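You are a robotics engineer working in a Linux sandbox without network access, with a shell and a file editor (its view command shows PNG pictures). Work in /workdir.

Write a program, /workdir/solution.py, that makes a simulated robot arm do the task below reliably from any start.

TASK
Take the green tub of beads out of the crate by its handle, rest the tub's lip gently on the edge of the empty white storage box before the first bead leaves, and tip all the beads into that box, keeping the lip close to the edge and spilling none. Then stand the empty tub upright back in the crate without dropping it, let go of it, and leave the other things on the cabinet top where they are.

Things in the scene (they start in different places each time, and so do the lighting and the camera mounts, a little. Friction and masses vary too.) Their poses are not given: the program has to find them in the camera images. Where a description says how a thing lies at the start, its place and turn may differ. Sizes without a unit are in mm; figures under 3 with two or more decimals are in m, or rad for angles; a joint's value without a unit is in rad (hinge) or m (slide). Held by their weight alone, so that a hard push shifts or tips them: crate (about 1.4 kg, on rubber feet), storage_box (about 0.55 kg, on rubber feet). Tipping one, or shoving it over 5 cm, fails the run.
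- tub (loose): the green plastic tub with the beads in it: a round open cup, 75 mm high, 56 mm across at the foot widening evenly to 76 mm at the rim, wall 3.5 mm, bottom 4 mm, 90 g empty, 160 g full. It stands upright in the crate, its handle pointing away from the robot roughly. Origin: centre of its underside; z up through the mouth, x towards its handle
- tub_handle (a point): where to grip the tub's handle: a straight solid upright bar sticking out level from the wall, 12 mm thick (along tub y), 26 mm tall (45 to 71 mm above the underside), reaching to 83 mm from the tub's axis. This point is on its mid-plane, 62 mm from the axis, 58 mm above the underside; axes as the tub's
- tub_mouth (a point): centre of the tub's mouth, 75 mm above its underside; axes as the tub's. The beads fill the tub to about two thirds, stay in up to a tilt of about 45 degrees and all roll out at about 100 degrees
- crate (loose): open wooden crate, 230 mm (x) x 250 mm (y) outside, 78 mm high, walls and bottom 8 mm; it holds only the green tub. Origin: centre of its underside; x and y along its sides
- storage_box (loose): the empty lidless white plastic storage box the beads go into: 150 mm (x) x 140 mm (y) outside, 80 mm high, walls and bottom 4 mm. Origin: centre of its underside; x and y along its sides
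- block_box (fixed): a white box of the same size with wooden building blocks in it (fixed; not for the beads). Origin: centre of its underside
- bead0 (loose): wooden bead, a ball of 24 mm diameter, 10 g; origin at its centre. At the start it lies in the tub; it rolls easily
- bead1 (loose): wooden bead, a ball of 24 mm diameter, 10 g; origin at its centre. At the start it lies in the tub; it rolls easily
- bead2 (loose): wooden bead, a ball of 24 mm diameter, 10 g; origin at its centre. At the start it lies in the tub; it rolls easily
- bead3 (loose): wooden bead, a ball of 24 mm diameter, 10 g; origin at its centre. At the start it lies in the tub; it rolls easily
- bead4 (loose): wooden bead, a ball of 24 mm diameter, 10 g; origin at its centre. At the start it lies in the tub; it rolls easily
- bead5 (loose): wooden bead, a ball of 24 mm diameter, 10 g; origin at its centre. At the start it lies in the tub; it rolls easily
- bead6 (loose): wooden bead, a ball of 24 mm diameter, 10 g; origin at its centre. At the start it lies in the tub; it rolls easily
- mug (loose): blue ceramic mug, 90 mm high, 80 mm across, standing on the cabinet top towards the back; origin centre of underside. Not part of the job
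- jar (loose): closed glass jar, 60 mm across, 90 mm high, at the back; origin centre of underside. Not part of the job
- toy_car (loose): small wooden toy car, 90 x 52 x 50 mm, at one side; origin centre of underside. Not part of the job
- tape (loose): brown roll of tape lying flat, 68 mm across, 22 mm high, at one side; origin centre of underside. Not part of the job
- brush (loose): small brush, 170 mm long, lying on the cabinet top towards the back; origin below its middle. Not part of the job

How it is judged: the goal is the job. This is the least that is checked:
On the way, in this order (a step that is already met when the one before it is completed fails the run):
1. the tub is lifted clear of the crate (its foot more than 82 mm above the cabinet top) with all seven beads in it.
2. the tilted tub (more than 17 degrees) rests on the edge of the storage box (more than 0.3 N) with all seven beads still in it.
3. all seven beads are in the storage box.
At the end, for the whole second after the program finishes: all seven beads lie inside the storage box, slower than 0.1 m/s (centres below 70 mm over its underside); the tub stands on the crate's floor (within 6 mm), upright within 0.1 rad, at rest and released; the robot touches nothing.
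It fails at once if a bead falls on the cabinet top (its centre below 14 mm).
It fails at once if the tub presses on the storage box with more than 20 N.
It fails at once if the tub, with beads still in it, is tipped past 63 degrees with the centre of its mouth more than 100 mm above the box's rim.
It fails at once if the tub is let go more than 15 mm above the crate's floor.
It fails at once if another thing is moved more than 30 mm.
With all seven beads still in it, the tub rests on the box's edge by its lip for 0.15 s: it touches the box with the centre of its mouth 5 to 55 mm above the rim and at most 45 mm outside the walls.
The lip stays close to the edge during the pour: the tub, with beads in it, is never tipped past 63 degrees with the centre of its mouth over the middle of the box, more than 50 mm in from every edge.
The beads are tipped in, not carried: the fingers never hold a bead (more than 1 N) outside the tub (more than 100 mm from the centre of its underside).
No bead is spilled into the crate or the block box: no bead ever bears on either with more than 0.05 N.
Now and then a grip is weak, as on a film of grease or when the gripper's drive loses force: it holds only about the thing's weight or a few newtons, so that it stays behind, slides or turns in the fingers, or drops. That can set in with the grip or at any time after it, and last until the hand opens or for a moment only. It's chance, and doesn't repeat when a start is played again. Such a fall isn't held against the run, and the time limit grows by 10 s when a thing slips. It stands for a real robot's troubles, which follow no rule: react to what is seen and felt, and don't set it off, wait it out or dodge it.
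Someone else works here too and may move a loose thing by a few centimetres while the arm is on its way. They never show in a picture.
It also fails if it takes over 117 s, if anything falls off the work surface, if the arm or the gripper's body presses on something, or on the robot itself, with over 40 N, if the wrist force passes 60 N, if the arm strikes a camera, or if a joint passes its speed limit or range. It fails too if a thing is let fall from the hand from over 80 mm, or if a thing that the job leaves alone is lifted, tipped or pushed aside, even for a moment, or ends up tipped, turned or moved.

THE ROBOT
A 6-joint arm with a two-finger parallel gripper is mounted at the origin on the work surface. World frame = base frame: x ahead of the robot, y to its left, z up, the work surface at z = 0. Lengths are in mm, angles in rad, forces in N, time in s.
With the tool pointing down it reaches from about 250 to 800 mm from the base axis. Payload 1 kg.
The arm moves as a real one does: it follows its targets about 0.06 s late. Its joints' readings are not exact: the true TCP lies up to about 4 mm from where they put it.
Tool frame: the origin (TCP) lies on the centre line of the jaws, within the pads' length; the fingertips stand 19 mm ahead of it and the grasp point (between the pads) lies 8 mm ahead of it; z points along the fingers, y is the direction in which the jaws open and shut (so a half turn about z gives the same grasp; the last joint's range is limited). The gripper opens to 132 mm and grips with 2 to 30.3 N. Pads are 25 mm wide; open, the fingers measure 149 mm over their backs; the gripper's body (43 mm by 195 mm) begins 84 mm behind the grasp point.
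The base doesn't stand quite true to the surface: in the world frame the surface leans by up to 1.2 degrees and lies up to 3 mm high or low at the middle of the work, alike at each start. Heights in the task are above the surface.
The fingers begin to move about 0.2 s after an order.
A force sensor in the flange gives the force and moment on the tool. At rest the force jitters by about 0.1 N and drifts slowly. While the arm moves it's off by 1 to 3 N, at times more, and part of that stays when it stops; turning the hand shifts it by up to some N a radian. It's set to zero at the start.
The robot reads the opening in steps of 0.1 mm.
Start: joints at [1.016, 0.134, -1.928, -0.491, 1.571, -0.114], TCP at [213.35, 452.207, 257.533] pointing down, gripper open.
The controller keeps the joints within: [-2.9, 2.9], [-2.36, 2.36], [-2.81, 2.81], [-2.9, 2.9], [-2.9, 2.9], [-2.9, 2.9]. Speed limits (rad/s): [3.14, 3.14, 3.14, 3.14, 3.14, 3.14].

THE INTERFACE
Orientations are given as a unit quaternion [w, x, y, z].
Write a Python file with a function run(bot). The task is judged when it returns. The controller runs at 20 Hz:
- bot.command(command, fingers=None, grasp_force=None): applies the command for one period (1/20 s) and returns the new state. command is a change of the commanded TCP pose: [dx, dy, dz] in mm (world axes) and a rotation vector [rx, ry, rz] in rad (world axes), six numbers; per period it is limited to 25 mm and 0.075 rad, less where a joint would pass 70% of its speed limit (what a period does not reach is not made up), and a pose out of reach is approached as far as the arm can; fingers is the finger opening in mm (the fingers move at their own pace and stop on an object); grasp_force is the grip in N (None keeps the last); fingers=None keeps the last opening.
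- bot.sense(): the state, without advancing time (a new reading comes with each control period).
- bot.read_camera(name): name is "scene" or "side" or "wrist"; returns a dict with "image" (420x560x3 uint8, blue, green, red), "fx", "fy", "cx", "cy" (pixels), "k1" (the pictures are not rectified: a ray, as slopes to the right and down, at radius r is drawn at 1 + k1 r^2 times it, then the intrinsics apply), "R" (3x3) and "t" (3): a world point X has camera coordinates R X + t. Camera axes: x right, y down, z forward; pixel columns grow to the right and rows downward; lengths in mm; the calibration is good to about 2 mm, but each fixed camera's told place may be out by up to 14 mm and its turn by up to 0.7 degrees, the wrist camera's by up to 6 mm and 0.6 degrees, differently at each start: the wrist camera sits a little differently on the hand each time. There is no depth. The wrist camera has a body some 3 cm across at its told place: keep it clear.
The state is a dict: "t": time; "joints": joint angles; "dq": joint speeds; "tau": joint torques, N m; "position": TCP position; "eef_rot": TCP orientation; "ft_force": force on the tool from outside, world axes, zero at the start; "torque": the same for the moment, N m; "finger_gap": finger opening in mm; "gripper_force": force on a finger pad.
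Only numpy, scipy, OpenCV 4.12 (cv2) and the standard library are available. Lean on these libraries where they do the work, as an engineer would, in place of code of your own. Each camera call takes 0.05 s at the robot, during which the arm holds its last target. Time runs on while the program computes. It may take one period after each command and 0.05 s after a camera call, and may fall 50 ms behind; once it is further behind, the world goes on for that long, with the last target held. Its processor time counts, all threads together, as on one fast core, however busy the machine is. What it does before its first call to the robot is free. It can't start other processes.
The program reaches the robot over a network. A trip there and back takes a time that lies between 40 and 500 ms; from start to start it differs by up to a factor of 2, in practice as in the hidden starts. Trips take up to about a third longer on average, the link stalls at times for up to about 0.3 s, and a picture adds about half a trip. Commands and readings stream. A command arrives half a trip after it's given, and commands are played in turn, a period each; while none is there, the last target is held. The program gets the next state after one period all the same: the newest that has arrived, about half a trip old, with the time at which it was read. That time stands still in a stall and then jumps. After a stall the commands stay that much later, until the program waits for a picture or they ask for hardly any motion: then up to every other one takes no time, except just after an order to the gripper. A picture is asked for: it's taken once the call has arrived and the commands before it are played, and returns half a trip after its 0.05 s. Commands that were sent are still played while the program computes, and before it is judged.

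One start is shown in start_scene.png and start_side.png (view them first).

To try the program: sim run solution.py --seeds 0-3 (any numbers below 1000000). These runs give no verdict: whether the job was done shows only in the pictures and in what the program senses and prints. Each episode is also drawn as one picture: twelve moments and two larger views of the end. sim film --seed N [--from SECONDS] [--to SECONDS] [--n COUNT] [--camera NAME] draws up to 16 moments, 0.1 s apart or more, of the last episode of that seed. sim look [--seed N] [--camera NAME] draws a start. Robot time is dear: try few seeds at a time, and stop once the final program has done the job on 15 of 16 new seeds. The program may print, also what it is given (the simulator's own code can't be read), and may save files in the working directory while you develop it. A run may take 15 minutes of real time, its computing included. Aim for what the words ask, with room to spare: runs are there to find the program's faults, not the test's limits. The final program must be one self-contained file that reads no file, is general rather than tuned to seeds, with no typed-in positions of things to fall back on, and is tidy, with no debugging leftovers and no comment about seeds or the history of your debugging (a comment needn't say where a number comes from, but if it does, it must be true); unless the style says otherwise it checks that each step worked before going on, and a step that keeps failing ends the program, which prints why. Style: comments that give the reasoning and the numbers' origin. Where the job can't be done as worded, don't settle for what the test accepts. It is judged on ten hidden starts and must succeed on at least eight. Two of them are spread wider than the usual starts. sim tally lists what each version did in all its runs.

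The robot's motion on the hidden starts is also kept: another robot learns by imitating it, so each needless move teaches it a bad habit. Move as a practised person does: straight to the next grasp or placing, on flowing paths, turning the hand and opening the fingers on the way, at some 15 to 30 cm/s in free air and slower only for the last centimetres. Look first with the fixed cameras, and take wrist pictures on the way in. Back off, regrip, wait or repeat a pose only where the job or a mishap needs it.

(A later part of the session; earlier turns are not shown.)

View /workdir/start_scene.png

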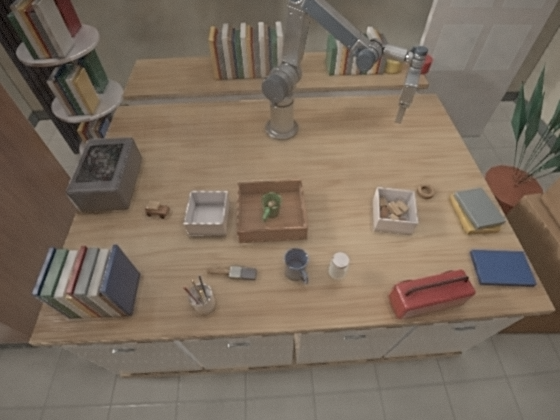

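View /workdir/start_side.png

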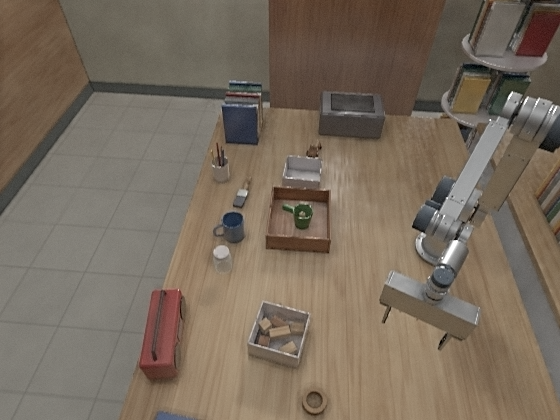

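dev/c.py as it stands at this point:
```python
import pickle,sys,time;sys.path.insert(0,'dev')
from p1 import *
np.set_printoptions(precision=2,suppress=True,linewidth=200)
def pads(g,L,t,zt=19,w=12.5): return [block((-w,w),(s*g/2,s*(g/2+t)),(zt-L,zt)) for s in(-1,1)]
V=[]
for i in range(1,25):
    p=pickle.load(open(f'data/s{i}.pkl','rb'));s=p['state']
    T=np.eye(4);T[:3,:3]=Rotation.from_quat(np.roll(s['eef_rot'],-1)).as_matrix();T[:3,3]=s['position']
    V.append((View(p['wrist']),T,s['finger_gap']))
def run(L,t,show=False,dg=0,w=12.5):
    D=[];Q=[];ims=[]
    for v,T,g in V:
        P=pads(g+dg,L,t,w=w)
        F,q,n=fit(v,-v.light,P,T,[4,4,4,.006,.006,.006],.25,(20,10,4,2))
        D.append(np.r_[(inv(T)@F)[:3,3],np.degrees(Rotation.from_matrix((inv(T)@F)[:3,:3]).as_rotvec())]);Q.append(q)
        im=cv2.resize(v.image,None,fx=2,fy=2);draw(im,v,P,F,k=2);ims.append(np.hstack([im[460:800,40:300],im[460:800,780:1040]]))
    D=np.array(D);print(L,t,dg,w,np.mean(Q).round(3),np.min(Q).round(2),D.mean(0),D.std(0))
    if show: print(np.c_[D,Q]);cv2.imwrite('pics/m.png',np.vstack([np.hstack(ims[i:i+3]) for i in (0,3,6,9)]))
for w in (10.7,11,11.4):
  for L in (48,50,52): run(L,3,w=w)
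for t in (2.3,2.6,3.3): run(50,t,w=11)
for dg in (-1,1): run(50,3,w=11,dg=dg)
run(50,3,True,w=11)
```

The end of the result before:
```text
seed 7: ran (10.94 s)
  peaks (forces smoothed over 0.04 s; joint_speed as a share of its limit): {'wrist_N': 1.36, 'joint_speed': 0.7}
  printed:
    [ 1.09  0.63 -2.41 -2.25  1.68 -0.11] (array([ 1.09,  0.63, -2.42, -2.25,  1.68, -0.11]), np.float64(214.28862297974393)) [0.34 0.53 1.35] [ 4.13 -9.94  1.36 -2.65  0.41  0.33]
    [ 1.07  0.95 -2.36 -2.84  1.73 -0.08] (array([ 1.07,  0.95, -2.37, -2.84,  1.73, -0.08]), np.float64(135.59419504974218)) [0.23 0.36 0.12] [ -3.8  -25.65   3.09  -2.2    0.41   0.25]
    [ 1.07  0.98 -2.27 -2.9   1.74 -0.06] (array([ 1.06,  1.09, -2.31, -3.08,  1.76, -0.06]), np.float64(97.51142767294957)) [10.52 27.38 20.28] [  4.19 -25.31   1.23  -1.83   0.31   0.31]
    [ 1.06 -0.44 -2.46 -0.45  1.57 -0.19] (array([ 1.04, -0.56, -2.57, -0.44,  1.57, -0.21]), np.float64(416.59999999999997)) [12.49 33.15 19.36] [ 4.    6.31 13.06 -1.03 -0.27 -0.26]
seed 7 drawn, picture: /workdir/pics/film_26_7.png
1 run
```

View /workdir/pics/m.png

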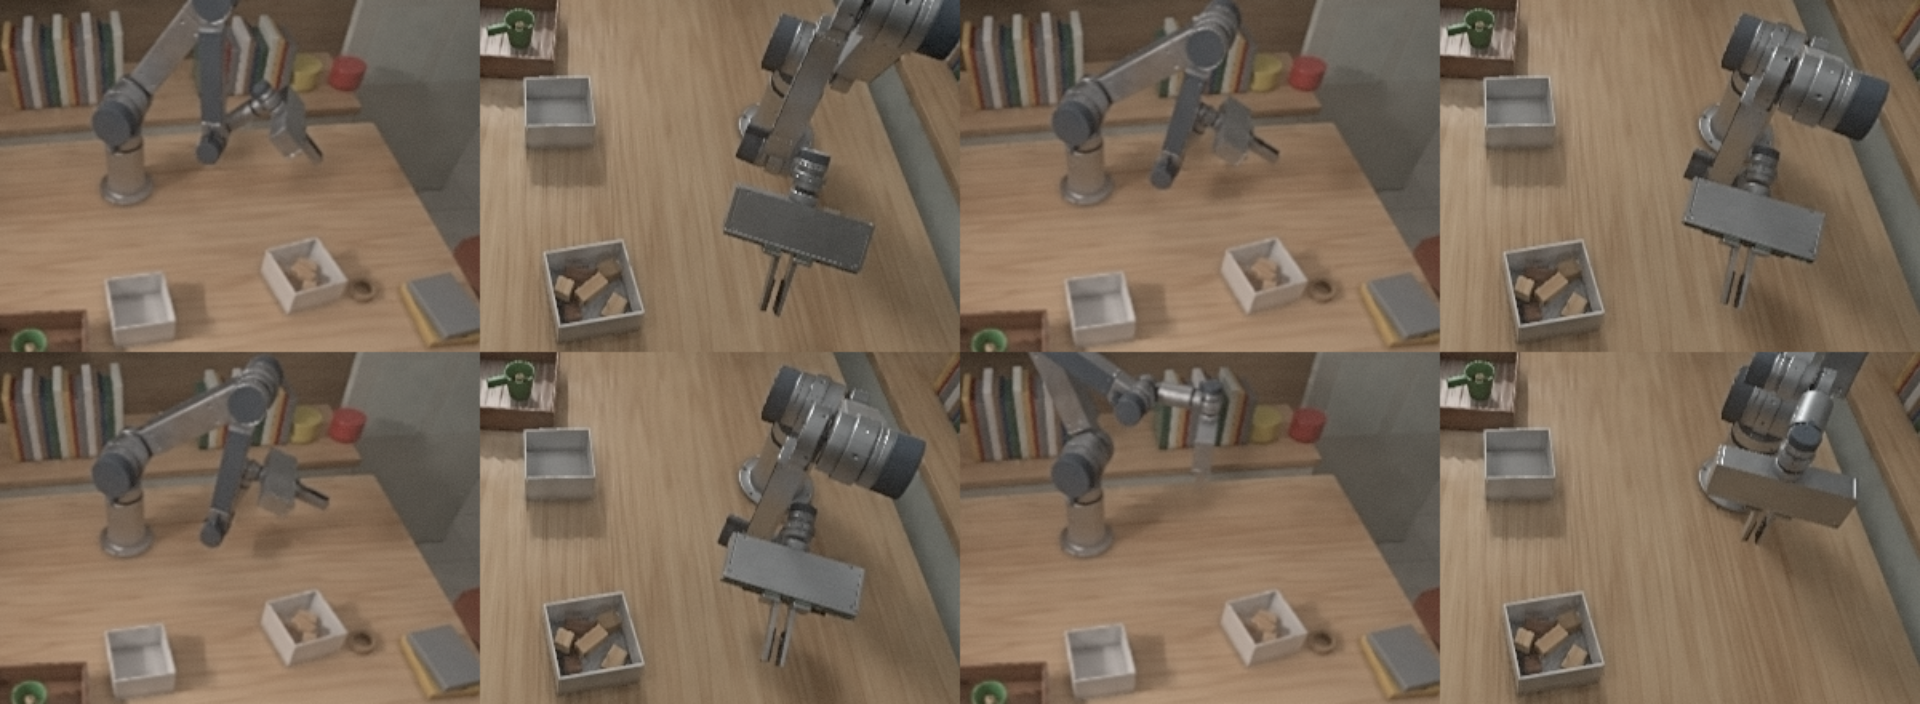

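```bash
cd /workdir; cat > solution.py <<'E'
"""Pour the beads from the green tub into the empty white box, and put the tub back.

The fixed cameras give the layout, good to some 25 mm, from which the slant of the grip
and the wall to pour over are chosen.  The wrist camera, calibrated on the finger pads,
gives each target on the way in and shows whether the tub has slipped.  The box's edge and
the crate's floor are found by touch.  The tub tips away from its handle, about the jaws'
axis, so the wide gripper body stays level and well above the box.

Lengths are in mm, angles in rad, poses are 4x4 matrices.
"""
import itertools
from collections import namedtuple

import cv2
import numpy as np
from numpy.linalg import inv, norm
from scipy.interpolate import BSpline
from scipy.ndimage import gaussian_filter1d, map_coordinates
from scipy.optimize import least_squares
from scipy.spatial import cKDTree
from scipy.spatial.transform import Rotation

cv2.setNumThreads(1)        # processor time counts for all threads together
rad = np.radians


class Failure(Exception):
    """The job cannot go on; the message says why."""


class Slip(Exception):
    """The tub is no longer firmly in the fingers."""


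# ---------------------------------------------------------------- geometry

def pose(x=0., y=0., z=0., yaw=0., tilt=0., roll=0.):
    """Pose(s) from coordinates.  A positive tilt leans z towards -x, as in pouring."""
    c = np.stack(np.broadcast_arrays(x, y, z, yaw, roll, -np.asarray(tilt)), -1)
    T = np.zeros(c.shape[:-1] + (4, 4))
    T[..., :3, :3] = Rotation.from_euler("ZXY", c[..., 3:]).as_matrix()
    T[..., :3, 3], T[..., 3, 3] = c[..., :3], 1
    return T


def coords(T, near=0.):
    """The inverse of pose(), with the yaw within half a turn of `near`."""
    yaw, roll, pitch = Rotation.from_matrix(T[:3, :3]).as_euler("ZXY")
    return np.array([*T[:3, 3], near + wrap(yaw - near), -pitch, roll])


def wrap(angle):
    return (angle + np.pi) % (2 * np.pi) - np.pi


def apply(T, points):
    return np.asarray(points) @ np.swapaxes(T[..., :3, :3], -1, -2) + (
        T[:3, 3] if T.ndim == 2 else T[..., None, :3, 3])


def grid(xs, ys, zs):
    return np.stack(np.meshgrid(xs, ys, zs, indexing="ij"), -1).reshape(-1, 3).astype(float)


def ring(radius, z, n=36):
    a = np.arange(n) * 2 * np.pi / n
    return np.c_[radius * np.cos(a), radius * np.sin(a), np.full(n, z)]


def lean(T):
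    return np.arccos(np.clip(T[2, 2], -1, 1))


# The things as lists of convex solids, with the sizes the task gives.
TUB = [np.vstack([ring(28, 0), ring(38, 75)]), grid((34, 83), (-6, 6), (45, 71))]
BOX = [grid((-75, 75), (-70, 70), (0, 80))]
CRATE = [grid((-112, 112), (-122, 122), (0, 78))]   # to mid-wall: its rim looks like the table
HANDLE = pose(62, 0, 58)
LIP = pose(-38, 0, 75)      # the point of the rim opposite the handle
RIM_HEIGHT, CRATE_FLOOR = 80, 8
DOWN = np.diag([1., -1, -1, 1])     # the tool pointing down, its camera towards +x

CARRY_HEIGHT = 115          # of the tub's foot: 25 above the mug and jar, the tallest nearby
REST_TILT = rad(33)         # midway between the 17 degrees asked and the 45 that beads stand
POUR_TILT = rad(107)        # all beads roll out at about 100 degrees
JAWS_OPEN = 56              # 22 to spare on either side of the handle
GRIP_FORCE = 30             # the tub hangs 62 off the pads, so all the grip there is
ATTEMPTS = 4


def pads(gap):
    """The black part of the pads, sized from wrist pictures."""
    return [grid((-11, 11), (s * gap / 2, s * (gap / 2 + 3)), (-33, 17)) for s in (-1, 1)]


def hand(gap):
    """Fingers, their carriages and the body, a little oversize: what blocks the wrist view."""
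    solids = [grid((-26, 26), (-98, 98), (-140, -72))]
    for s in (-1, 1):
        tip = grid((-13, 13), (s * (gap / 2 - 1), s * (gap / 2 + 8)), [20])
        root = grid((-14, 14), (s * (gap / 2 - 1), s * (gap / 2 + 15)), [-72])
        solids += [np.vstack([tip, root]), grid((-19, 19), (s * gap / 2, s * (gap / 2 + 48)), (-76, -60))]
    return solids


def grip(slant):
    """The tool in the tub's frame, leaning outwards by `slant`; the pads' middle is 8 ahead."""
    return HANDLE @ pose(tilt=-slant) @ DOWN @ pose(z=-8)


# Link lengths, fitted to the arm's own joint and TCP readings.
SHOULDER, OFFSET, UPPER, FORE, WRIST, TOOL = 250.78, 56.76, 362.87, 331.33, 156.16, 196.6


def posture(T):
    """For tool poses (n,4,4): the joints, and the places of elbow, 4th joint and wrist."""
    wrist = T[:, :3, 3] - TOOL * T[:, :3, 2]
    radius = np.maximum(norm(wrist[:, :2], axis=1), OFFSET)
    q1 = np.arctan2(wrist[:, 1], wrist[:, 0]) - np.arcsin(OFFSET / radius)
    local = Rotation.from_euler("z", -q1[:, None]) * Rotation.from_matrix((T @ DOWN)[:, :3, :3])
    pitch, q5, q6 = local.as_euler("YXZ").T
    r = np.sqrt(radius ** 2 - OFFSET ** 2) - WRIST * np.cos(pitch)
    h = wrist[:, 2] - SHOULDER + WRIST * np.sin(pitch)
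    bend = np.arccos(np.clip((r * r + h * h - UPPER ** 2 - FORE ** 2) / (2 * UPPER * FORE), -1, 1))
    q2 = np.arctan2(r, h) - np.arctan2(FORE * np.sin(bend), UPPER + FORE * np.cos(bend))

    def place(r, h):
        return np.c_[r * np.cos(q1), r * np.sin(q1), SHOULDER + h]

    joints = np.c_[q1, q2, -bend, pitch + np.pi / 2 - q2 - bend, q5 + np.pi / 2, -q6]
    return joints, place(UPPER * np.sin(q2), UPPER * np.cos(q2)), place(r, h), wrist


# ---------------------------------------------------------------- seeing

class View:
    """One picture with its camera model.  Log colour ratios hardly change in a shadow."""

    def __init__(self, shot):
        self.f = np.array([shot["fx"], shot["fy"]])
        self.c = np.array([shot["cx"], shot["cy"]])
        self.k1 = shot["k1"]
        self.T = np.eye(4)                                  # world to camera
        self.T[:3, :3], self.T[:3, 3] = shot["R"], shot["t"]
        b, g, r = cv2.split(cv2.log(shot["image"].astype(np.float32) + 8))
        self.warm = cv2.GaussianBlur(r - b, (0, 0), 0.7)    # box 0.1, table 0.4, crate 0.7
        self.green = cv2.GaussianBlur(g - r, (0, 0), 0.7)   # above 0 on the tub only
        self.light = (b + g + r) / 3
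        self.hidden = np.zeros(b.shape, np.uint8)

    def project(self, points):
        p = apply(self.T, points)
        s = p[..., :2] / np.maximum(p[..., 2:], 20)
        r2 = np.minimum((s * s).sum(-1, keepdims=True), 2)  # the lens model folds back far out
        return s * (1 + self.k1 * r2) * self.f + self.c

    def on_plane(self, pixel, z):
        s = drawn = (np.asarray(pixel) - self.c) / self.f
        for _ in range(4):
            s = drawn / (1 + self.k1 * (s @ s))
        eye = inv(self.T)
        ray = eye[:3, :3] @ [*s, 1]
        return eye[:3, 3] + ray * (z - eye[2, 3]) / ray[2]

    def mask(self, solids, T):
        mask = np.zeros_like(self.hidden)
        for solid in solids:
            corners = np.round(self.project(apply(T, solid))).astype(np.int32)
            cv2.fillConvexPoly(mask, cv2.convexHull(corners), 1)
        return mask

    def hide(self, solids, T):
        self.hidden |= cv2.dilate(self.mask(solids, T), np.ones((5, 5), np.uint8))


def sample(image, pixels, outside=0.):
    return map_coordinates(image, [pixels[..., 1], pixels[..., 0]], order=1, cval=outside, output=float)


def outline(view, solids, T, spacing):
    """Model points on the silhouette, `spacing` pixels apart, and their outward normals."""
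    hulls = []
    for solid in solids:
        px = view.project(apply(T, solid)).astype(np.float32)
        order = cv2.convexHull(px, returnPoints=False)[:, 0]
        hulls.append((solid[order], px[order]))
    points, normals = [], []
    for corners, px in hulls:
        edges = np.roll(px, -1, 0) - px
        lengths = norm(edges, axis=1) + 1e-6
        ends = np.cumsum(lengths)
        along = np.arange(0, ends[-1], spacing)
        i = np.searchsorted(ends, along)
        share = 1 - (ends[i] - along) / lengths[i]
        p = corners[i] + share[:, None] * (np.roll(corners, -1, 0) - corners)[i]
        free = np.ones(len(p), bool)
        for _, other in hulls:
            if other is not px:
                free &= [cv2.pointPolygonTest(other, tuple(q), True) < -2 for q in view.project(apply(T, p))]
        points.append(p[free])
        normals.append((edges[i, ::-1] * [1, -1] / lengths[i, None])[free])
    return np.vstack(points), np.vstack(normals)


def search(view, feature, solids, poses, shifts, gap, spacing):
    """The best of `poses`, each tried at all `shifts`: where `feature` is highest `gap`
    pixels inside the outline compared with as far outside it."""
    feature = np.where(view.hidden, np.nan, feature)
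    best, found = -np.inf, None
    for T in poses:
        points, normals = outline(view, solids, T, spacing)
        px = view.project(apply(T, points) + shifts[:, None])
        step = sample(feature, px - gap * normals, np.nan) - sample(feature, px + gap * normals, np.nan)
        # The floor on the count keeps a mostly hidden outline from winning on a scrap.
        score = np.nansum(step, 1) / np.maximum(np.isfinite(step).sum(1), 0.5 * len(points))
        if score.max() > best:
            best, found = score.max(), pose(*shifts[score.argmax()]) @ T
    return found


def nudge(T, delta):
    D = np.eye(4)
    D[:3, :3], D[:3, 3] = cv2.Rodrigues(delta[3:])[0], delta[:3]
    return T @ D


def fit(view, feature, solids, start, doubt, step, reaches, spacing=4):
    """Pull the outline onto the places where `feature` drops by `step` or more.

    `doubt` is the prior spread of the pose along and about its own axes, `reaches` how many
    pixels each round looks to either side.  Returns the pose, and the share of the visible
    outline that lies within 1.5 pixels of such an edge.
    """
    doubt, delta = np.asarray(doubt, float), np.zeros(6)
    for reach in reaches:
        T = nudge(start, delta * doubt)
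        points, normals = outline(view, solids, T, spacing)
        px = view.project(apply(T, points))
        offsets = np.arange(-reach - 2, reach + 2.1, 0.5)
        scan = px[:, None] + offsets[:, None] * normals[:, None]
        blocked = cv2.dilate((sample(view.hidden, scan, 1) > 0).astype(np.uint8), np.ones((1, 9))) > 0
        drop = -8 * gaussian_filter1d(sample(feature, scan), 2, order=1, mode="nearest") * ~blocked
        k = 4 + np.argmax((drop * (1 - 0.4 * (offsets / reach) ** 2))[:, 4:-4], 1)  # favour near edges
        a, b, c = (drop[np.arange(len(k)), k + j] for j in (-1, 0, 1))
        shift = offsets[k] + 0.25 * np.clip((a - c) / np.minimum(a - 2 * b + c, -1e-9), -2, 2)
        seen = b > step
        if seen.sum() < 12:
            return T, 0.
        targets = px + shift[:, None] * normals

        def miss(d):
            return ((view.project(apply(nudge(start, d * doubt), points)) - targets) * normals).sum(1)[seen]

        def residual(d):        # Cauchy loss on the edges only; the prior stays Gaussian
            e = miss(d) / max(0.7, reach / 4)
            return np.r_[np.sign(e) * np.sqrt(np.log1p(e * e)), d]

        delta = least_squares(residual, delta, method="lm", x_scale=1., ftol=1e-3, max_nfev=70).x
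    visible = (~blocked[:, len(offsets) // 2]).sum()
    return nudge(start, delta * doubt), (abs(miss(delta)) < 1.5).sum() / max(visible, 25)


def around(reach, step):
    span = np.arange(-reach, reach + 1, step)
    return grid(span, span, [0])


def green_centre(view, region):
    """The middle pixel of the largest green patch in a region of the picture, or None."""
    green = cv2.morphologyEx((view.green > 0).astype(np.uint8) & region, cv2.MORPH_CLOSE, np.ones((3, 3)))
    count, _, stats, centres = cv2.connectedComponentsWithStats(green)
    if count < 2 or stats[1:, cv2.CC_STAT_AREA].max() < 40:
        return None
    return centres[1 + stats[1:, cv2.CC_STAT_AREA].argmax()]


ON_TABLE = (10, 10, 1, .001, .001, .15)     # doubt for a thing known to stand on the table
WORK_AREA = [grid((280, 700), (-480, 480), (0, 80))]   # within reach, clear of the furnishings


def survey(scene, side):
    """Tub, crate, storage box and everything else that stands up, from the fixed cameras."""
    area = scene.mask(WORK_AREA, np.eye(4))
    centre = green_centre(scene, area)
    if centre is None:
        raise Failure("the green tub is not in sight")
    x, y, _ = scene.on_plane(centre, 55)
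    tub = search(scene, scene.green, TUB, pose(x, y, CRATE_FLOOR, rad(np.arange(-60, 61, 10))),
                 around(24, 4), 1.5, 2)
    crate = search(scene, scene.warm, CRATE, pose(x, y, 0, rad(np.arange(-30, 31, 10))), around(80, 8), 2.5, 8)
    crate, _ = fit(scene, scene.warm, CRATE, crate, ON_TABLE, .06, (4, 2), 3)

    # Clipped at the table's own colour, so that the crate's edge does not pass for a box's.
    white = -np.minimum(scene.warm, np.median(scene.warm[area > 0]))
    places = grid(np.arange(-200, 201, 12), np.arange(-456, 457, 12), [0])
    middle = WORK_AREA[0].mean(0) * [1, 1, 0]
    boxes, free = [], norm(places + middle - crate[:3, 3], axis=1) > 160
    for _ in range(2):
        box = search(scene, white, BOX, pose(*middle, rad([-24, 0, 24])), places[free], 3, 10)
        box = search(scene, white, BOX, box @ pose(yaw=rad(np.arange(-18, 19, 6))), around(12, 4), 2, 5)
        box, quality = fit(scene, white, BOX, box, ON_TABLE, .04, (4, 2), 3)
        inside = scene.warm[scene.mask([grid((-55, 55), (-50, 50), [70])], box) > 0]
        boxes.append((np.percentile(inside, 80), quality, box))
        free &= norm(places + middle - box[:3, 3], axis=1) > 130
    (_, quality, box), (_, _, blocks) = sorted(boxes, key=lambda b: b[0])   # blocks look warm
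    if quality < 0.5:
        raise Failure("the empty white box is not in sight")

    # Shift the side camera to agree with the scene camera on the box, which is what the
    # clearances are reckoned from.
    seen = search(side, -side.warm, BOX, [box], around(48, 4), 2, 5)
    side.T = side.T @ seen @ inv(box)
    return tub, crate, box, clutter(scene, side, crate, box, blocks)


def clutter(scene, side, crate, box, blocks):
    """Points of the obstacles: the columns that are unlike the table in both fixed cameras."""
    points, levels = grid(np.arange(150, 931, 10), np.arange(-700, 701, 10), [0]), []
    for T, half in ((crate, (115, 125)), (box, (75, 70)), (blocks, (75, 70))):
        points = points[(abs(apply(inv(T), points)[:, :2]) > np.add(half, 18)).any(1)]
    odd = [(abs(v.warm - np.median(v.warm[v.mask(WORK_AREA, np.eye(4)) > 0])) > 0.13).astype(np.uint8)
           for v in (scene, side)]
    column = np.ones(len(points), bool)
    for z in (35, 60, 85, 110, 135, 160, 185):
        level = points + [0, 0, z]
        solid = (sample(odd[0], scene.project(level)) > 0.5) & (sample(odd[1], side.project(level)) > 0.5)
        column = column & solid if z > 85 else solid    # the jar shows only by its lid, at 90
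        levels.append(level[column])
        if z == 85:
            levels += [level[column] - [0, 0, drop] for drop in (25, 50)]
    for T, x, y in ((crate, 115, 125), (blocks, 75, 70)):
        levels.append(apply(T, grid(np.linspace(-x, x, 20), np.linspace(-y, y, 20), (35, 58, 80))))
    return np.vstack(levels)


# ---------------------------------------------------------------- planning

# wall: quarter turns from the box's +x wall; skew: of the pour from square to that wall.
Plan = namedtuple("Plan", "slant wall skew")


def edge_of(box, wall):
    """The middle of a wall's outer top edge, x pointing out of the box."""
    return box @ pose(yaw=wall * np.pi / 2) @ pose(70 if wall % 2 else 75, 0, RIM_HEIGHT)


def resting(edge, skew, tilts):
    """Tub poses with its side, just behind the lip, touching the top of the wall."""
    tilts = np.atleast_1d(tilts)
    inset = np.interp(tilts, (REST_TILT, rad(70)), (10, 14))    # the beads clear the 4 mm wall
    T = pose(-inset, 0, 0, skew, tilts) @ inv(LIP)
    foot, rim = apply(T, ring(28, 0, 90)), apply(T, ring(38, 75, 90))
    lowest = np.full(len(tilts), np.inf)
    for face in (0, -4):    # where the cone's straight lines pass over the wall's two faces
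        share = (face - foot[..., 0]) / (rim[..., 0] - foot[..., 0])
        z = foot[..., 2] + share * (rim[..., 2] - foot[..., 2])
        lowest = np.minimum(lowest, np.where(abs(share - 0.5) <= 0.5, z, np.inf).min(1))
    T[:, 2, 3] -= lowest
    return edge @ T


def hovering(edge, skew):
    """The tub over the wall at carrying height, where the wrist camera sees that wall."""
    return edge @ pose(-25, 0, CARRY_HEIGHT - RIM_HEIGHT + 5, skew, rad(10))


def turned(T, grasp):
    """Coordinates of a tub pose, with the yaw that the last joint can get to."""
    q = posture((T @ grasp)[None])[0][0]
    return coords(T, q[0] - q[5])


def shortfall(room, hard, soft):
    """A cost that is 0 with `soft` room or more, 1 at `hard`, and steep beyond."""
    lack = np.maximum(soft - room, 0) / (soft - hard)
    return lack ** 2 + 20 * np.maximum(lack - 1, 0)


HAND_POINTS = np.vstack([grid((-22, 22), (-98, -50, 0, 50, 98), (-76, -140)), [[82, 8, -137], [66, 8, -120]]])
FINGER_POINTS = grid((-13, 13), (-JAWS_OPEN / 2 - 9, JAWS_OPEN / 2 + 9), np.arange(19, -80, -6))
TUB_POINTS = np.vstack([ring(28, 0, 10), ring(33, 38, 10), [[83, 0, 45]]])


def strain(tools, obstacles):
    """For tool poses: the cost of nearing joint limits, the arm itself or an obstacle."""
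    q, elbow, fourth, wrist = posture(tools)
    body = apply(tools, HAND_POINTS)
    forearm = (fourth - elbow)[:, None]
    share = np.clip(((body - elbow[:, None]) * forearm).sum(-1, keepdims=True) / FORE ** 2, 0, 1)
    return np.max([
        shortfall(2.81 + q[:, 2], 0.1, 0.35),               # elbow folded
        shortfall(-q[:, 2], 0.35, 0.7),                     # elbow straight
        shortfall(2.9 - abs(q[:, 3]), 0.1, 0.4),
        shortfall(np.pi / 2 - abs(q[:, 4] - np.pi / 2), 0.25, 0.55),    # wrist singularity
        shortfall(2.9 - abs(q[:, 5]), 0.1, 0.25),
        shortfall(norm(body - elbow[:, None] - share * forearm, axis=-1).min(1), 50, 80),
        shortfall(norm(body[..., :2], axis=-1).min(1), 130, 170),       # the base column
        shortfall(obstacles.query(body, distance_upper_bound=60)[0].min(1), 5, 40),
        # The joint housings are some 45 in radius.
        shortfall(np.minimum(obstacles.query(fourth)[0], fourth[:, 2] - 10), 60, 105),
        shortfall(obstacles.query(wrist)[0], 50, 90)], 0)


def crate_room(tool, crate):
    """How far the open fingers, where they are lower than its rim, keep from the crate's walls."""
    p = apply(inv(crate) @ tool, FINGER_POINTS)
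    return np.maximum((np.array([107, 117]) - abs(p[:, :2])).min(1), p[:, 2] - 78).min()


def choose(tub, crate, box, obstacles, grasps, keep=None):
    """The plan with most room and least turning.  `grasps` maps slants to tool-in-tub poses;
    `tub` is None once it has been picked up; `keep` is a plan to stay with if it will do."""
    plans, costs, tools = [], [], []
    for wall, skew in itertools.product(range(4), rad([-26, -13, 0, 13, 26])):
        edge = edge_of(box, wall)
        tubs = resting(edge, skew, [REST_TILT, rad(55), rad(80), POUR_TILT])
        room = obstacles.query(apply(tubs[:2], TUB_POINTS), distance_upper_bound=60)[0].min()
        tubs = np.concatenate([tubs, [hovering(edge, skew)]])
        turn = abs(coords(tubs[0])[3])
        for slant, grasp in grasps.items():
            plans.append(Plan(slant, wall, skew))
            tools.append(tubs @ grasp)
            costs.append(2 * shortfall(room, 15, 50) + 0.15 * turn + 0.8 * skew ** 2)
    costs = costs + strain(np.concatenate(tools), obstacles).reshape(len(plans), -1).max(1)
    if tub is not None:
        for slant, grasp in grasps.items():
            # At 35 to 40 degrees of slant the camera sees most of the tub past the fingers.
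            cost = (strain(tub @ pose(z=[0, CARRY_HEIGHT]) @ grasp, obstacles).max()
                    + shortfall(crate_room(tub @ grasp, crate), 6, 20) + (slant - rad(38)) ** 2)
            costs += cost * np.array([p.slant == slant for p in plans])
    if keep is not None:
        costs -= [0.3 * (p.wall == keep.wall) + 0.1 * (p.skew == keep.skew) + 0.1 * (p.slant == keep.slant)
                  for p in plans]
    if costs.min() > 8:
        raise Failure("no wall of the storage box leaves room to pour")
    return plans[costs.argmin()]


GRASPS = {slant: grip(slant) for slant in rad([10, 20, 30, 40, 50])}


# ---------------------------------------------------------------- moving

PERIOD = 0.05


class Arm:
    """Streams smooth paths.  It steers by the commanded pose, as the readings come late."""

    def __init__(self, bot):
        self.bot = bot
        self.state = bot.sense()
        self.tool = self.measured()
        self.mount = self.told_mount = None

    def measured(self):
        T = np.eye(4)
        T[:3, :3] = Rotation.from_quat(np.roll(self.state["eef_rot"], -1)).as_matrix()
        T[:3, 3] = self.state["position"]
        return T

    def step(self, target=None, **fingers):
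        target = self.tool if target is None else target
        turn = Rotation.from_matrix(target[:3, :3] @ self.tool[:3, :3].T).as_rotvec()
        self.state = self.bot.command([*(target - self.tool)[:3, 3], *turn], **fingers)
        self.tool = target

    def wait(self, seconds):
        for _ in range(round(seconds / PERIOD)):
            self.step()

    def here(self, grasp):
        """Coordinates of the frame that is held by `grasp`."""
        return turned(self.tool @ inv(grasp), grasp)

    def timed(self, path, grasp, speed, spin, ramp):
        """Tool poses, one a period, along a dense path, speeding up and down over `ramp` s."""
        tools = pose(*path.T) @ grasp
        joints = np.unwrap(posture(tools)[0], axis=0)
        # Joints at 1.7 rad/s stay under the 2.2 at which the controller would cut steps short.
        pace = np.max([norm(np.diff(tools[:, :3, 3], axis=0), axis=1) / speed,
                       norm(np.diff(path[:, 3:], axis=0), axis=1) / spin,
                       abs(np.diff(joints, axis=0)).max(1) / 1.7], 0)
        clock = np.r_[0, np.cumsum(pace + 1e-6)]
        ramp = min(ramp, np.sqrt(ramp * clock[-1]))
        count = int(np.ceil((max(clock[-1], ramp) + ramp) / PERIOD))
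        t = (np.arange(count) + 0.5) * PERIOD
        rate = np.sin(np.pi / 2 * np.minimum(np.minimum(t, t[::-1]) / ramp, 1)) ** 2
        times = np.cumsum(rate) / rate.sum() * clock[-1]
        return pose(*[np.interp(times, clock, c) for c in path.T]) @ grasp

    def glide(self, ways, grasp, speed=280, spin=1.2, ramp=0.45, watch=None, **fingers):
        """Move the held frame to the last of `ways`, rounding the corners at the others."""
        controls = np.array([self.here(grasp), *ways])
        degree = min(2, len(ways))
        knots = np.r_[[0] * degree, np.linspace(0, 1, len(controls) - degree + 1), [1] * degree]
        path = BSpline(knots, controls, degree)(np.linspace(0, 1, 120))
        for target in self.timed(path, grasp, speed, spin, ramp):
            self.step(target, **fingers)
            fingers = {}
            if watch:
                watch()

    def touch(self, depth, speed, watch):
        """Sink by at most `depth` until something bears; stay there.  True if it did."""
        top, heights, forces = self.tool[2, 3], [], []
        while self.tool[2, 3] > top - depth:
            self.step(pose(z=-speed * PERIOD) @ self.tool)
            watch()
            if self.state["position"][2] < top + 0.3:
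                heights.append(self.state["position"][2])
                forces.append(self.state["ft_force"][2])
            if len(forces) > 6 and min(forces[-2:]) - np.median(forces[:-2][-16:]) > 1.0:
                self.step(pose(z=heights[-2] - self.tool[2, 3]) @ self.tool)
                return True
        return False

    def calibrate(self):
        """Find where the wrist camera truly sits from where it sees the pads."""
        view = View(self.bot.read_camera("wrist"))
        self.state = self.bot.sense()
        tool = self.measured()
        self.told_mount = view.T @ tool
        seen, quality = fit(view, -view.light, pads(self.state["finger_gap"]), tool,
                            (4, 4, 4, .002, .002, .002), .25, (20, 10, 4, 2))
        if quality < 0.4:
            raise Failure("the wrist camera does not show the finger pads")
        self.mount = view.T @ seen

    def look(self):
        """A wrist picture with the hand masked out; also renews the tool's pose."""
        view = View(self.bot.read_camera("wrist"))
        self.state = self.bot.sense()
        view.tool = inv(view.T) @ self.told_mount
        view.T = self.mount @ inv(view.tool)
        view.hide(hand(self.state["finger_gap"]), view.tool)
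        return view


# ---------------------------------------------------------------- the job

def above(c, height):
    return np.r_[c[:2], height, c[3:]]


class Job:
    def __init__(self, bot):
        self.arm = Arm(bot)
        self.arm.calibrate()
        scene, side = (View(bot.read_camera(name)) for name in ("scene", "side"))
        self.tub, self.crate, self.box, points = survey(scene, side)
        self.obstacles = cKDTree(points)
        self.plan = choose(self.tub, self.crate, self.box, self.obstacles, GRASPS)
        self.grasp = GRASPS[self.plan.slant]

    def say(self, text):
        print(f"{self.arm.state['t']:5.1f} s  {text}")

    def see_tub(self, view):
        centre = green_centre(view, 1 - view.hidden)
        if centre is None:
            return None
        x, y, _ = view.on_plane(centre, self.tub[2, 3] + 50)
        tub = search(view, view.green, TUB, pose(x, y, self.tub[2, 3], rad(np.arange(-90, 91, 10))),
                     around(30, 5), 5, 10)
        tub, quality = fit(view, view.green, TUB, tub, (10, 10, 4, .01, .01, .2), .1, (10, 5, 3, 2))
        self.say(f"tub {coords(tub).round(2)} q {quality:.2f} was {coords(self.tub).round(2)}")
        return tub if quality > 0.5 else None

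    def see_crate(self, view):
        crate = search(view, view.warm, CRATE, self.crate @ pose(yaw=rad([-12, -6, 0, 6, 12])), around(64, 8), 8, 20)
        crate, quality = fit(view, view.warm, CRATE, crate, (10, 10, 2, .005, .005, .1), .05, (10, 6), 8)
        self.say(f"crate {coords(crate).round(2)} q {quality:.2f} was {coords(self.crate).round(2)}")
        self.crate = crate

    def see_box(self, view):
        box = search(view, -view.warm, BOX, self.box @ pose(yaw=rad([-14, -7, 0, 7, 14])), around(70, 5), 6, 16)
        box, quality = fit(view, -view.warm, BOX, box, (10, 10, 4, .01, .01, .1), .05, (10, 5, 3, 2))
        self.say(f"box {coords(box).round(2)} q {quality:.2f} was {coords(self.box).round(2)}")
        self.box = box

    def see_grasp(self, view):
        held = view.tool @ inv(self.grasp)
        swings = held @ HANDLE @ pose(tilt=rad(np.arange(-24, 100, 4))) @ inv(HANDLE)
        tub = search(view, view.green, TUB, swings, np.zeros((1, 3)), 5, 8)
        tub, quality = fit(view, view.green, TUB, tub, (6, 1, 6, .01, .1, .01), .08, (12, 6, 3, 2))
        self.say(f"held {coords(inv(held @ HANDLE) @ tub @ HANDLE).round(3)} q {quality:.2f}")
        self.grasp = inv(tub) @ view.tool
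        view.hide(TUB, tub)

    def feel_grip(self):
        pass

    def pick(self):
        arm = self.arm
        standoff = self.grasp @ pose(z=-75)
        way = turned(self.tub, standoff)
        arm.glide([above(way, way[2] + 40), way], standoff, fingers=JAWS_OPEN)
        view = arm.look()
        self.tub = self.see_tub(view)
        view.hide(TUB, self.tub)
        self.see_crate(view)
        self.plan = choose(self.tub, self.crate, self.box, self.obstacles, GRASPS, self.plan)
        self.say(str(self.plan))
        self.grasp = GRASPS[self.plan.slant]
        goal = pose(*coords(self.tub)[:4])
        back = goal @ self.grasp @ pose(z=-40) @ inv(self.grasp)
        arm.glide([turned(back, self.grasp), turned(goal, self.grasp)], self.grasp, speed=140, ramp=0.4)
        arm.step(fingers=0, grasp_force=GRIP_FORCE)
        for _ in range(40):
            arm.step()
            if arm.state["gripper_force"] > 0.8 * GRIP_FORCE:
                break
        self.say(f"gap {arm.state['finger_gap']} {arm.state['gripper_force']}")
        c = arm.here(self.grasp)
        arm.glide([above(c, c[2] + 20)], self.grasp, speed=100, ramp=0.25)
        self.see_grasp(arm.look())

    def pour(self):
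        arm = self.arm
        _, wall, skew = self.plan
        c, goal = arm.here(self.grasp), turned(hovering(edge_of(self.box, wall), skew), self.grasp)
        top = CARRY_HEIGHT + 5
        arm.glide([above(c, top), above(c + (goal - c) * 0.4, top), goal], self.grasp)
        view = arm.look()
        self.see_grasp(view)
        self.see_box(view)
        edge = edge_of(self.box, wall)
        rest = turned(resting(edge, skew, REST_TILT)[0], self.grasp)
        arm.glide([above(rest, rest[2] + 55), above(rest, rest[2] + 7)], self.grasp, speed=150, spin=0.8)
        if not arm.touch(20, 5, self.feel_grip):
            raise Failure("no edge")
        early = arm.here(self.grasp)[2] - rest[2]
        self.say(f"touch {early:.1f}")
        arm.wait(0.5)
        tilts = np.linspace(REST_TILT, POUR_TILT, 14)[1:]
        lifts = np.interp(tilts, (REST_TILT, rad(65)), (early, max(early, 0) + 2.5))
        ways = [coords(T, rest[3]) for T in pose(z=lifts) @ resting(edge, skew, tilts)]
        arm.glide(ways, self.grasp, spin=0.45)
        arm.wait(0.6)

    def put_back(self):
        arm = self.arm
        _, wall, skew = self.plan
        edge = edge_of(self.box, wall)
        home = lambda: above(coords(self.crate @ pose(-22)), self.tub[2, 3]) * [1, 1, 1, 1, 0, 0]
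        c = arm.here(self.grasp)
        ways = [coords(pose(z=up) @ resting(edge, skew, rad(t))[0], c[3]) for t, up in ((85, 25), (50, 75))]
        goal = above(home(), CARRY_HEIGHT)
        mid = above(ways[-1] + (goal - ways[-1]) * 0.4, CARRY_HEIGHT + 15)
        mid[4] = rad(10)
        arm.glide([*ways, mid, goal], self.grasp)
        view = arm.look()
        self.see_grasp(view)
        self.see_crate(view)
        goal = home()
        arm.glide([above(goal, 70), above(goal, goal[2] + 7)], self.grasp, speed=180)
        if not arm.touch(20, 8, self.feel_grip):
            raise Failure("no floor")
        self.say(f"floor {arm.here(self.grasp)[2] - goal[2]:.1f}")
        self.tub = arm.tool @ inv(self.grasp)
        arm.step(fingers=JAWS_OPEN)
        arm.wait(0.4)
        back = self.tub @ self.grasp @ pose(z=-60) @ inv(self.grasp)
        end = self.tub @ pose(-10, 0, 150) @ DOWN @ inv(self.grasp)
        arm.glide([turned(back, self.grasp), turned(end, self.grasp)], self.grasp, speed=220)
        self.see_tub(arm.look())


def run(bot):
    try:
        job = Job(bot)
        job.pick()
        job.pour()
        job.put_back()
    except Failure as reason:
        print("Stopped:", reason)
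E
cat > dev/rec.py <<'E'
import sys,pickle,os,traceback,time
sys.path.insert(0,'/workdir')
import numpy as np
import solution as S
np.set_printoptions(suppress=True,linewidth=200)
class Rec:
    def __init__(s,b): s.b=b;s.ev=[]
    def sense(s): r=s.b.sense();s.ev.append(('sense',r));return r
    def command(s,c,**k): r=s.b.command(c,**k);s.ev.append(('cmd',r,list(c),k));return r
    def read_camera(s,n): r=s.b.read_camera(n);s.ev.append(('cam',r,n));return r
def run(bot):
    r=Rec(bot)
    try: S.run(r)
    except Exception: traceback.print_exc(file=sys.stdout)
    c=[e[1] for e in r.ev if e[0]=='cam' and e[2]=='scene'][0]
    k=int(abs(c['t'][0])*1000)%100000
    print('REC',k);pickle.dump(r.ev,open(f'/workdir/data/rec_{k}.pkl','wb'))
E
cat > dev/plan.py <<'E'
import sys,pickle,time;sys.path.insert(0,'.')
from solution import *
np.set_printoptions(precision=2,suppress=True,linewidth=200)
import solution as S
ims=[]
for i in range(1,25):
    p=pickle.load(open(f'data/s{i}.pkl','rb'));t=time.process_time()
    sc=View(p['scene']);tub,crate,box,pts=survey(sc,View(p['side']));ob=cKDTree(pts);t1=time.process_time()
    pl=choose(tub,crate,box,ob,GRASPS);t2=time.process_time()
    e=edge_of(box,pl.wall);tubs=np.concatenate([resting(e,pl.skew,[REST_TILT,rad(80),POUR_TILT]),[hovering(e,pl.skew),tub]]);tools=tubs@GRASPS[pl.slant]
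    q=posture(tools)[0]
    print(i,coords(box)[:2].round(),np.degrees(coords(tub)[3]).round(),np.degrees(pl.slant).round(),pl.wall,np.degrees(pl.skew).round(),strain(tools,ob),'room',ob.query(apply(tubs[0],TUB_POINTS))[0].min().round(),q[:,2].min().round(2),q[:,3].min().round(2),abs(q[:,5]).max().round(2),round(t1-t,2),round(t2-t1,2))
    im=np.zeros((290,470,3),np.uint8);px=lambda p:(int((p[1]+700)/3),int((p[0]-80)/3))
    for a in pts[np.argsort(pts[:,2])]: cv2.circle(im,px(a),2,(60,60,60) if a[2]<65 else (150,150,150) if a[2]<90 else (0,0,int(a[2]+70)),-1)
    for a in apply(box,BOX[0]): cv2.circle(im,px(a),2,(255,255,0),-1)
    for a in apply(tubs[0],TUB_POINTS): cv2.circle(im,px(a),1,(0,255,0),-1)
    cv2.putText(im,str(i),(5,20),0,.6,(255,255,255));ims.append(im)
cv2.imwrite('pics/m.png',np.vstack([np.hstack(ims[i:i+4]) for i in range(0,24,4)]))
E
python3 dev/plan.py
```

View /workdir/pics/m.png

```text
1 [ 584. -265.] -10.0 40.0 3 13.0 [0.   0.   0.04 0.   0.01] room 140.0 -1.67 -2.02 0.74 0.24 0.04
2 [440. -92.] 20.0 30.0 1 -13.0 [0.   0.   0.17 0.   0.51] room 49.0 -2.28 -0.92 2.61 0.24 0.04
3 [ 514. -253.] -10.0 40.0 0 0.0 [0.   0.   0.   0.   0.27] room 78.0 -1.94 -2.47 0.41 0.21 0.04
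4 [ 499. -112.] 20.0 40.0 0 13.0 [0.   0.   0.17 0.   0.01] room 61.0 -2.13 -2.62 0.42 0.22 0.05
5 [423. 264.] -10.0 40.0 1 -13.0 [0.   0.   0.   0.   0.01] room 127.0 -2.25 -2.45 0.73 0.2 0.05
6 [548. 345.] -20.0 40.0 1 0.0 [0.   0.   0.04 0.   0.01] room 183.0 -1.72 -1.68 1.01 0.22 0.05
7 [468.  -0.] 20.0 40.0 1 -13.0 [0.   0.   0.03 0.   0.01] room 169.0 -2.23 -0.84 2.25 0.22 0.04
8 [ 382. -304.] -10.0 40.0 0 0.0 [0.   0.   0.   0.   0.01] room 140.0 -2.23 -2.48 0.69 0.22 0.04
9 [456.  70.] 10.0 40.0 3 -13.0 [0.   0.   0.   0.   0.01] room 49.0 -2.22 -0.88 2.45 0.2 0.04
10 [441.  33.] -20.0 40.0 3 -26.0 [0.   0.   0.   0.   0.01] room 35.0 -2.32 -0.92 2.6 0.2 0.04
11 [ 461. -348.] 0.0 40.0 0 0.0 [0.   0.   0.   0.   0.01] room 151.0 -1.93 -2.32 0.62 0.22 0.04
12 [ 527. -114.] 0.0 40.0 1 0.0 [0.   0.   0.   0.02 0.01] room 130.0 -1.93 -0.8 2.5 0.19 0.04
13 [429. 142.] 0.0 50.0 0 -13.0 [0.   0.   0.02 0.   0.21] room 121.0 -2.33 -2.43 0.49 0.21 0.04
14 [ 427. -351.] 10.0 40.0 0 0.0 [0.   0.   0.   0.   0.01] room 105.0 -2.02 -2.23 0.77 0.21 0.05
15 [ 498. -170.] -10.0 40.0 0 13.0 [0.   0.   0.   0.   0.01] room 61.0 -2.08 -2.49 0.55 0.22 0.04
16 [468. -25.] 0.0 50.0 3 26.0 [0.   0.   0.34 0.   0.28] room 51.0 -2.38 -2.14 0.8 0.22 0.04
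17 [ 458. -341.] 0.0 40.0 0 0.0 [0.   0.   0.   0.   0.01] room 143.0 -1.95 -2.27 0.69 0.21 0.04
18 [ 488. -330.] 10.0 30.0 0 13.0 [0.   0.   0.34 0.   0.  ] room 108.0 -1.83 -2.29 0.82 0.22 0.05
Traceback (most recent call last):
  File "/workdir/dev/plan.py", line 9, in <module>
    pl=choose(tub,crate,box,ob,GRASPS);t2=time.process_time()
  File "/workdir/solution.py", line 435, in choose
    raise Failure("no wall of the storage box leaves room to pour")
solution.Failure: no wall of the storage box leaves room to pour
```

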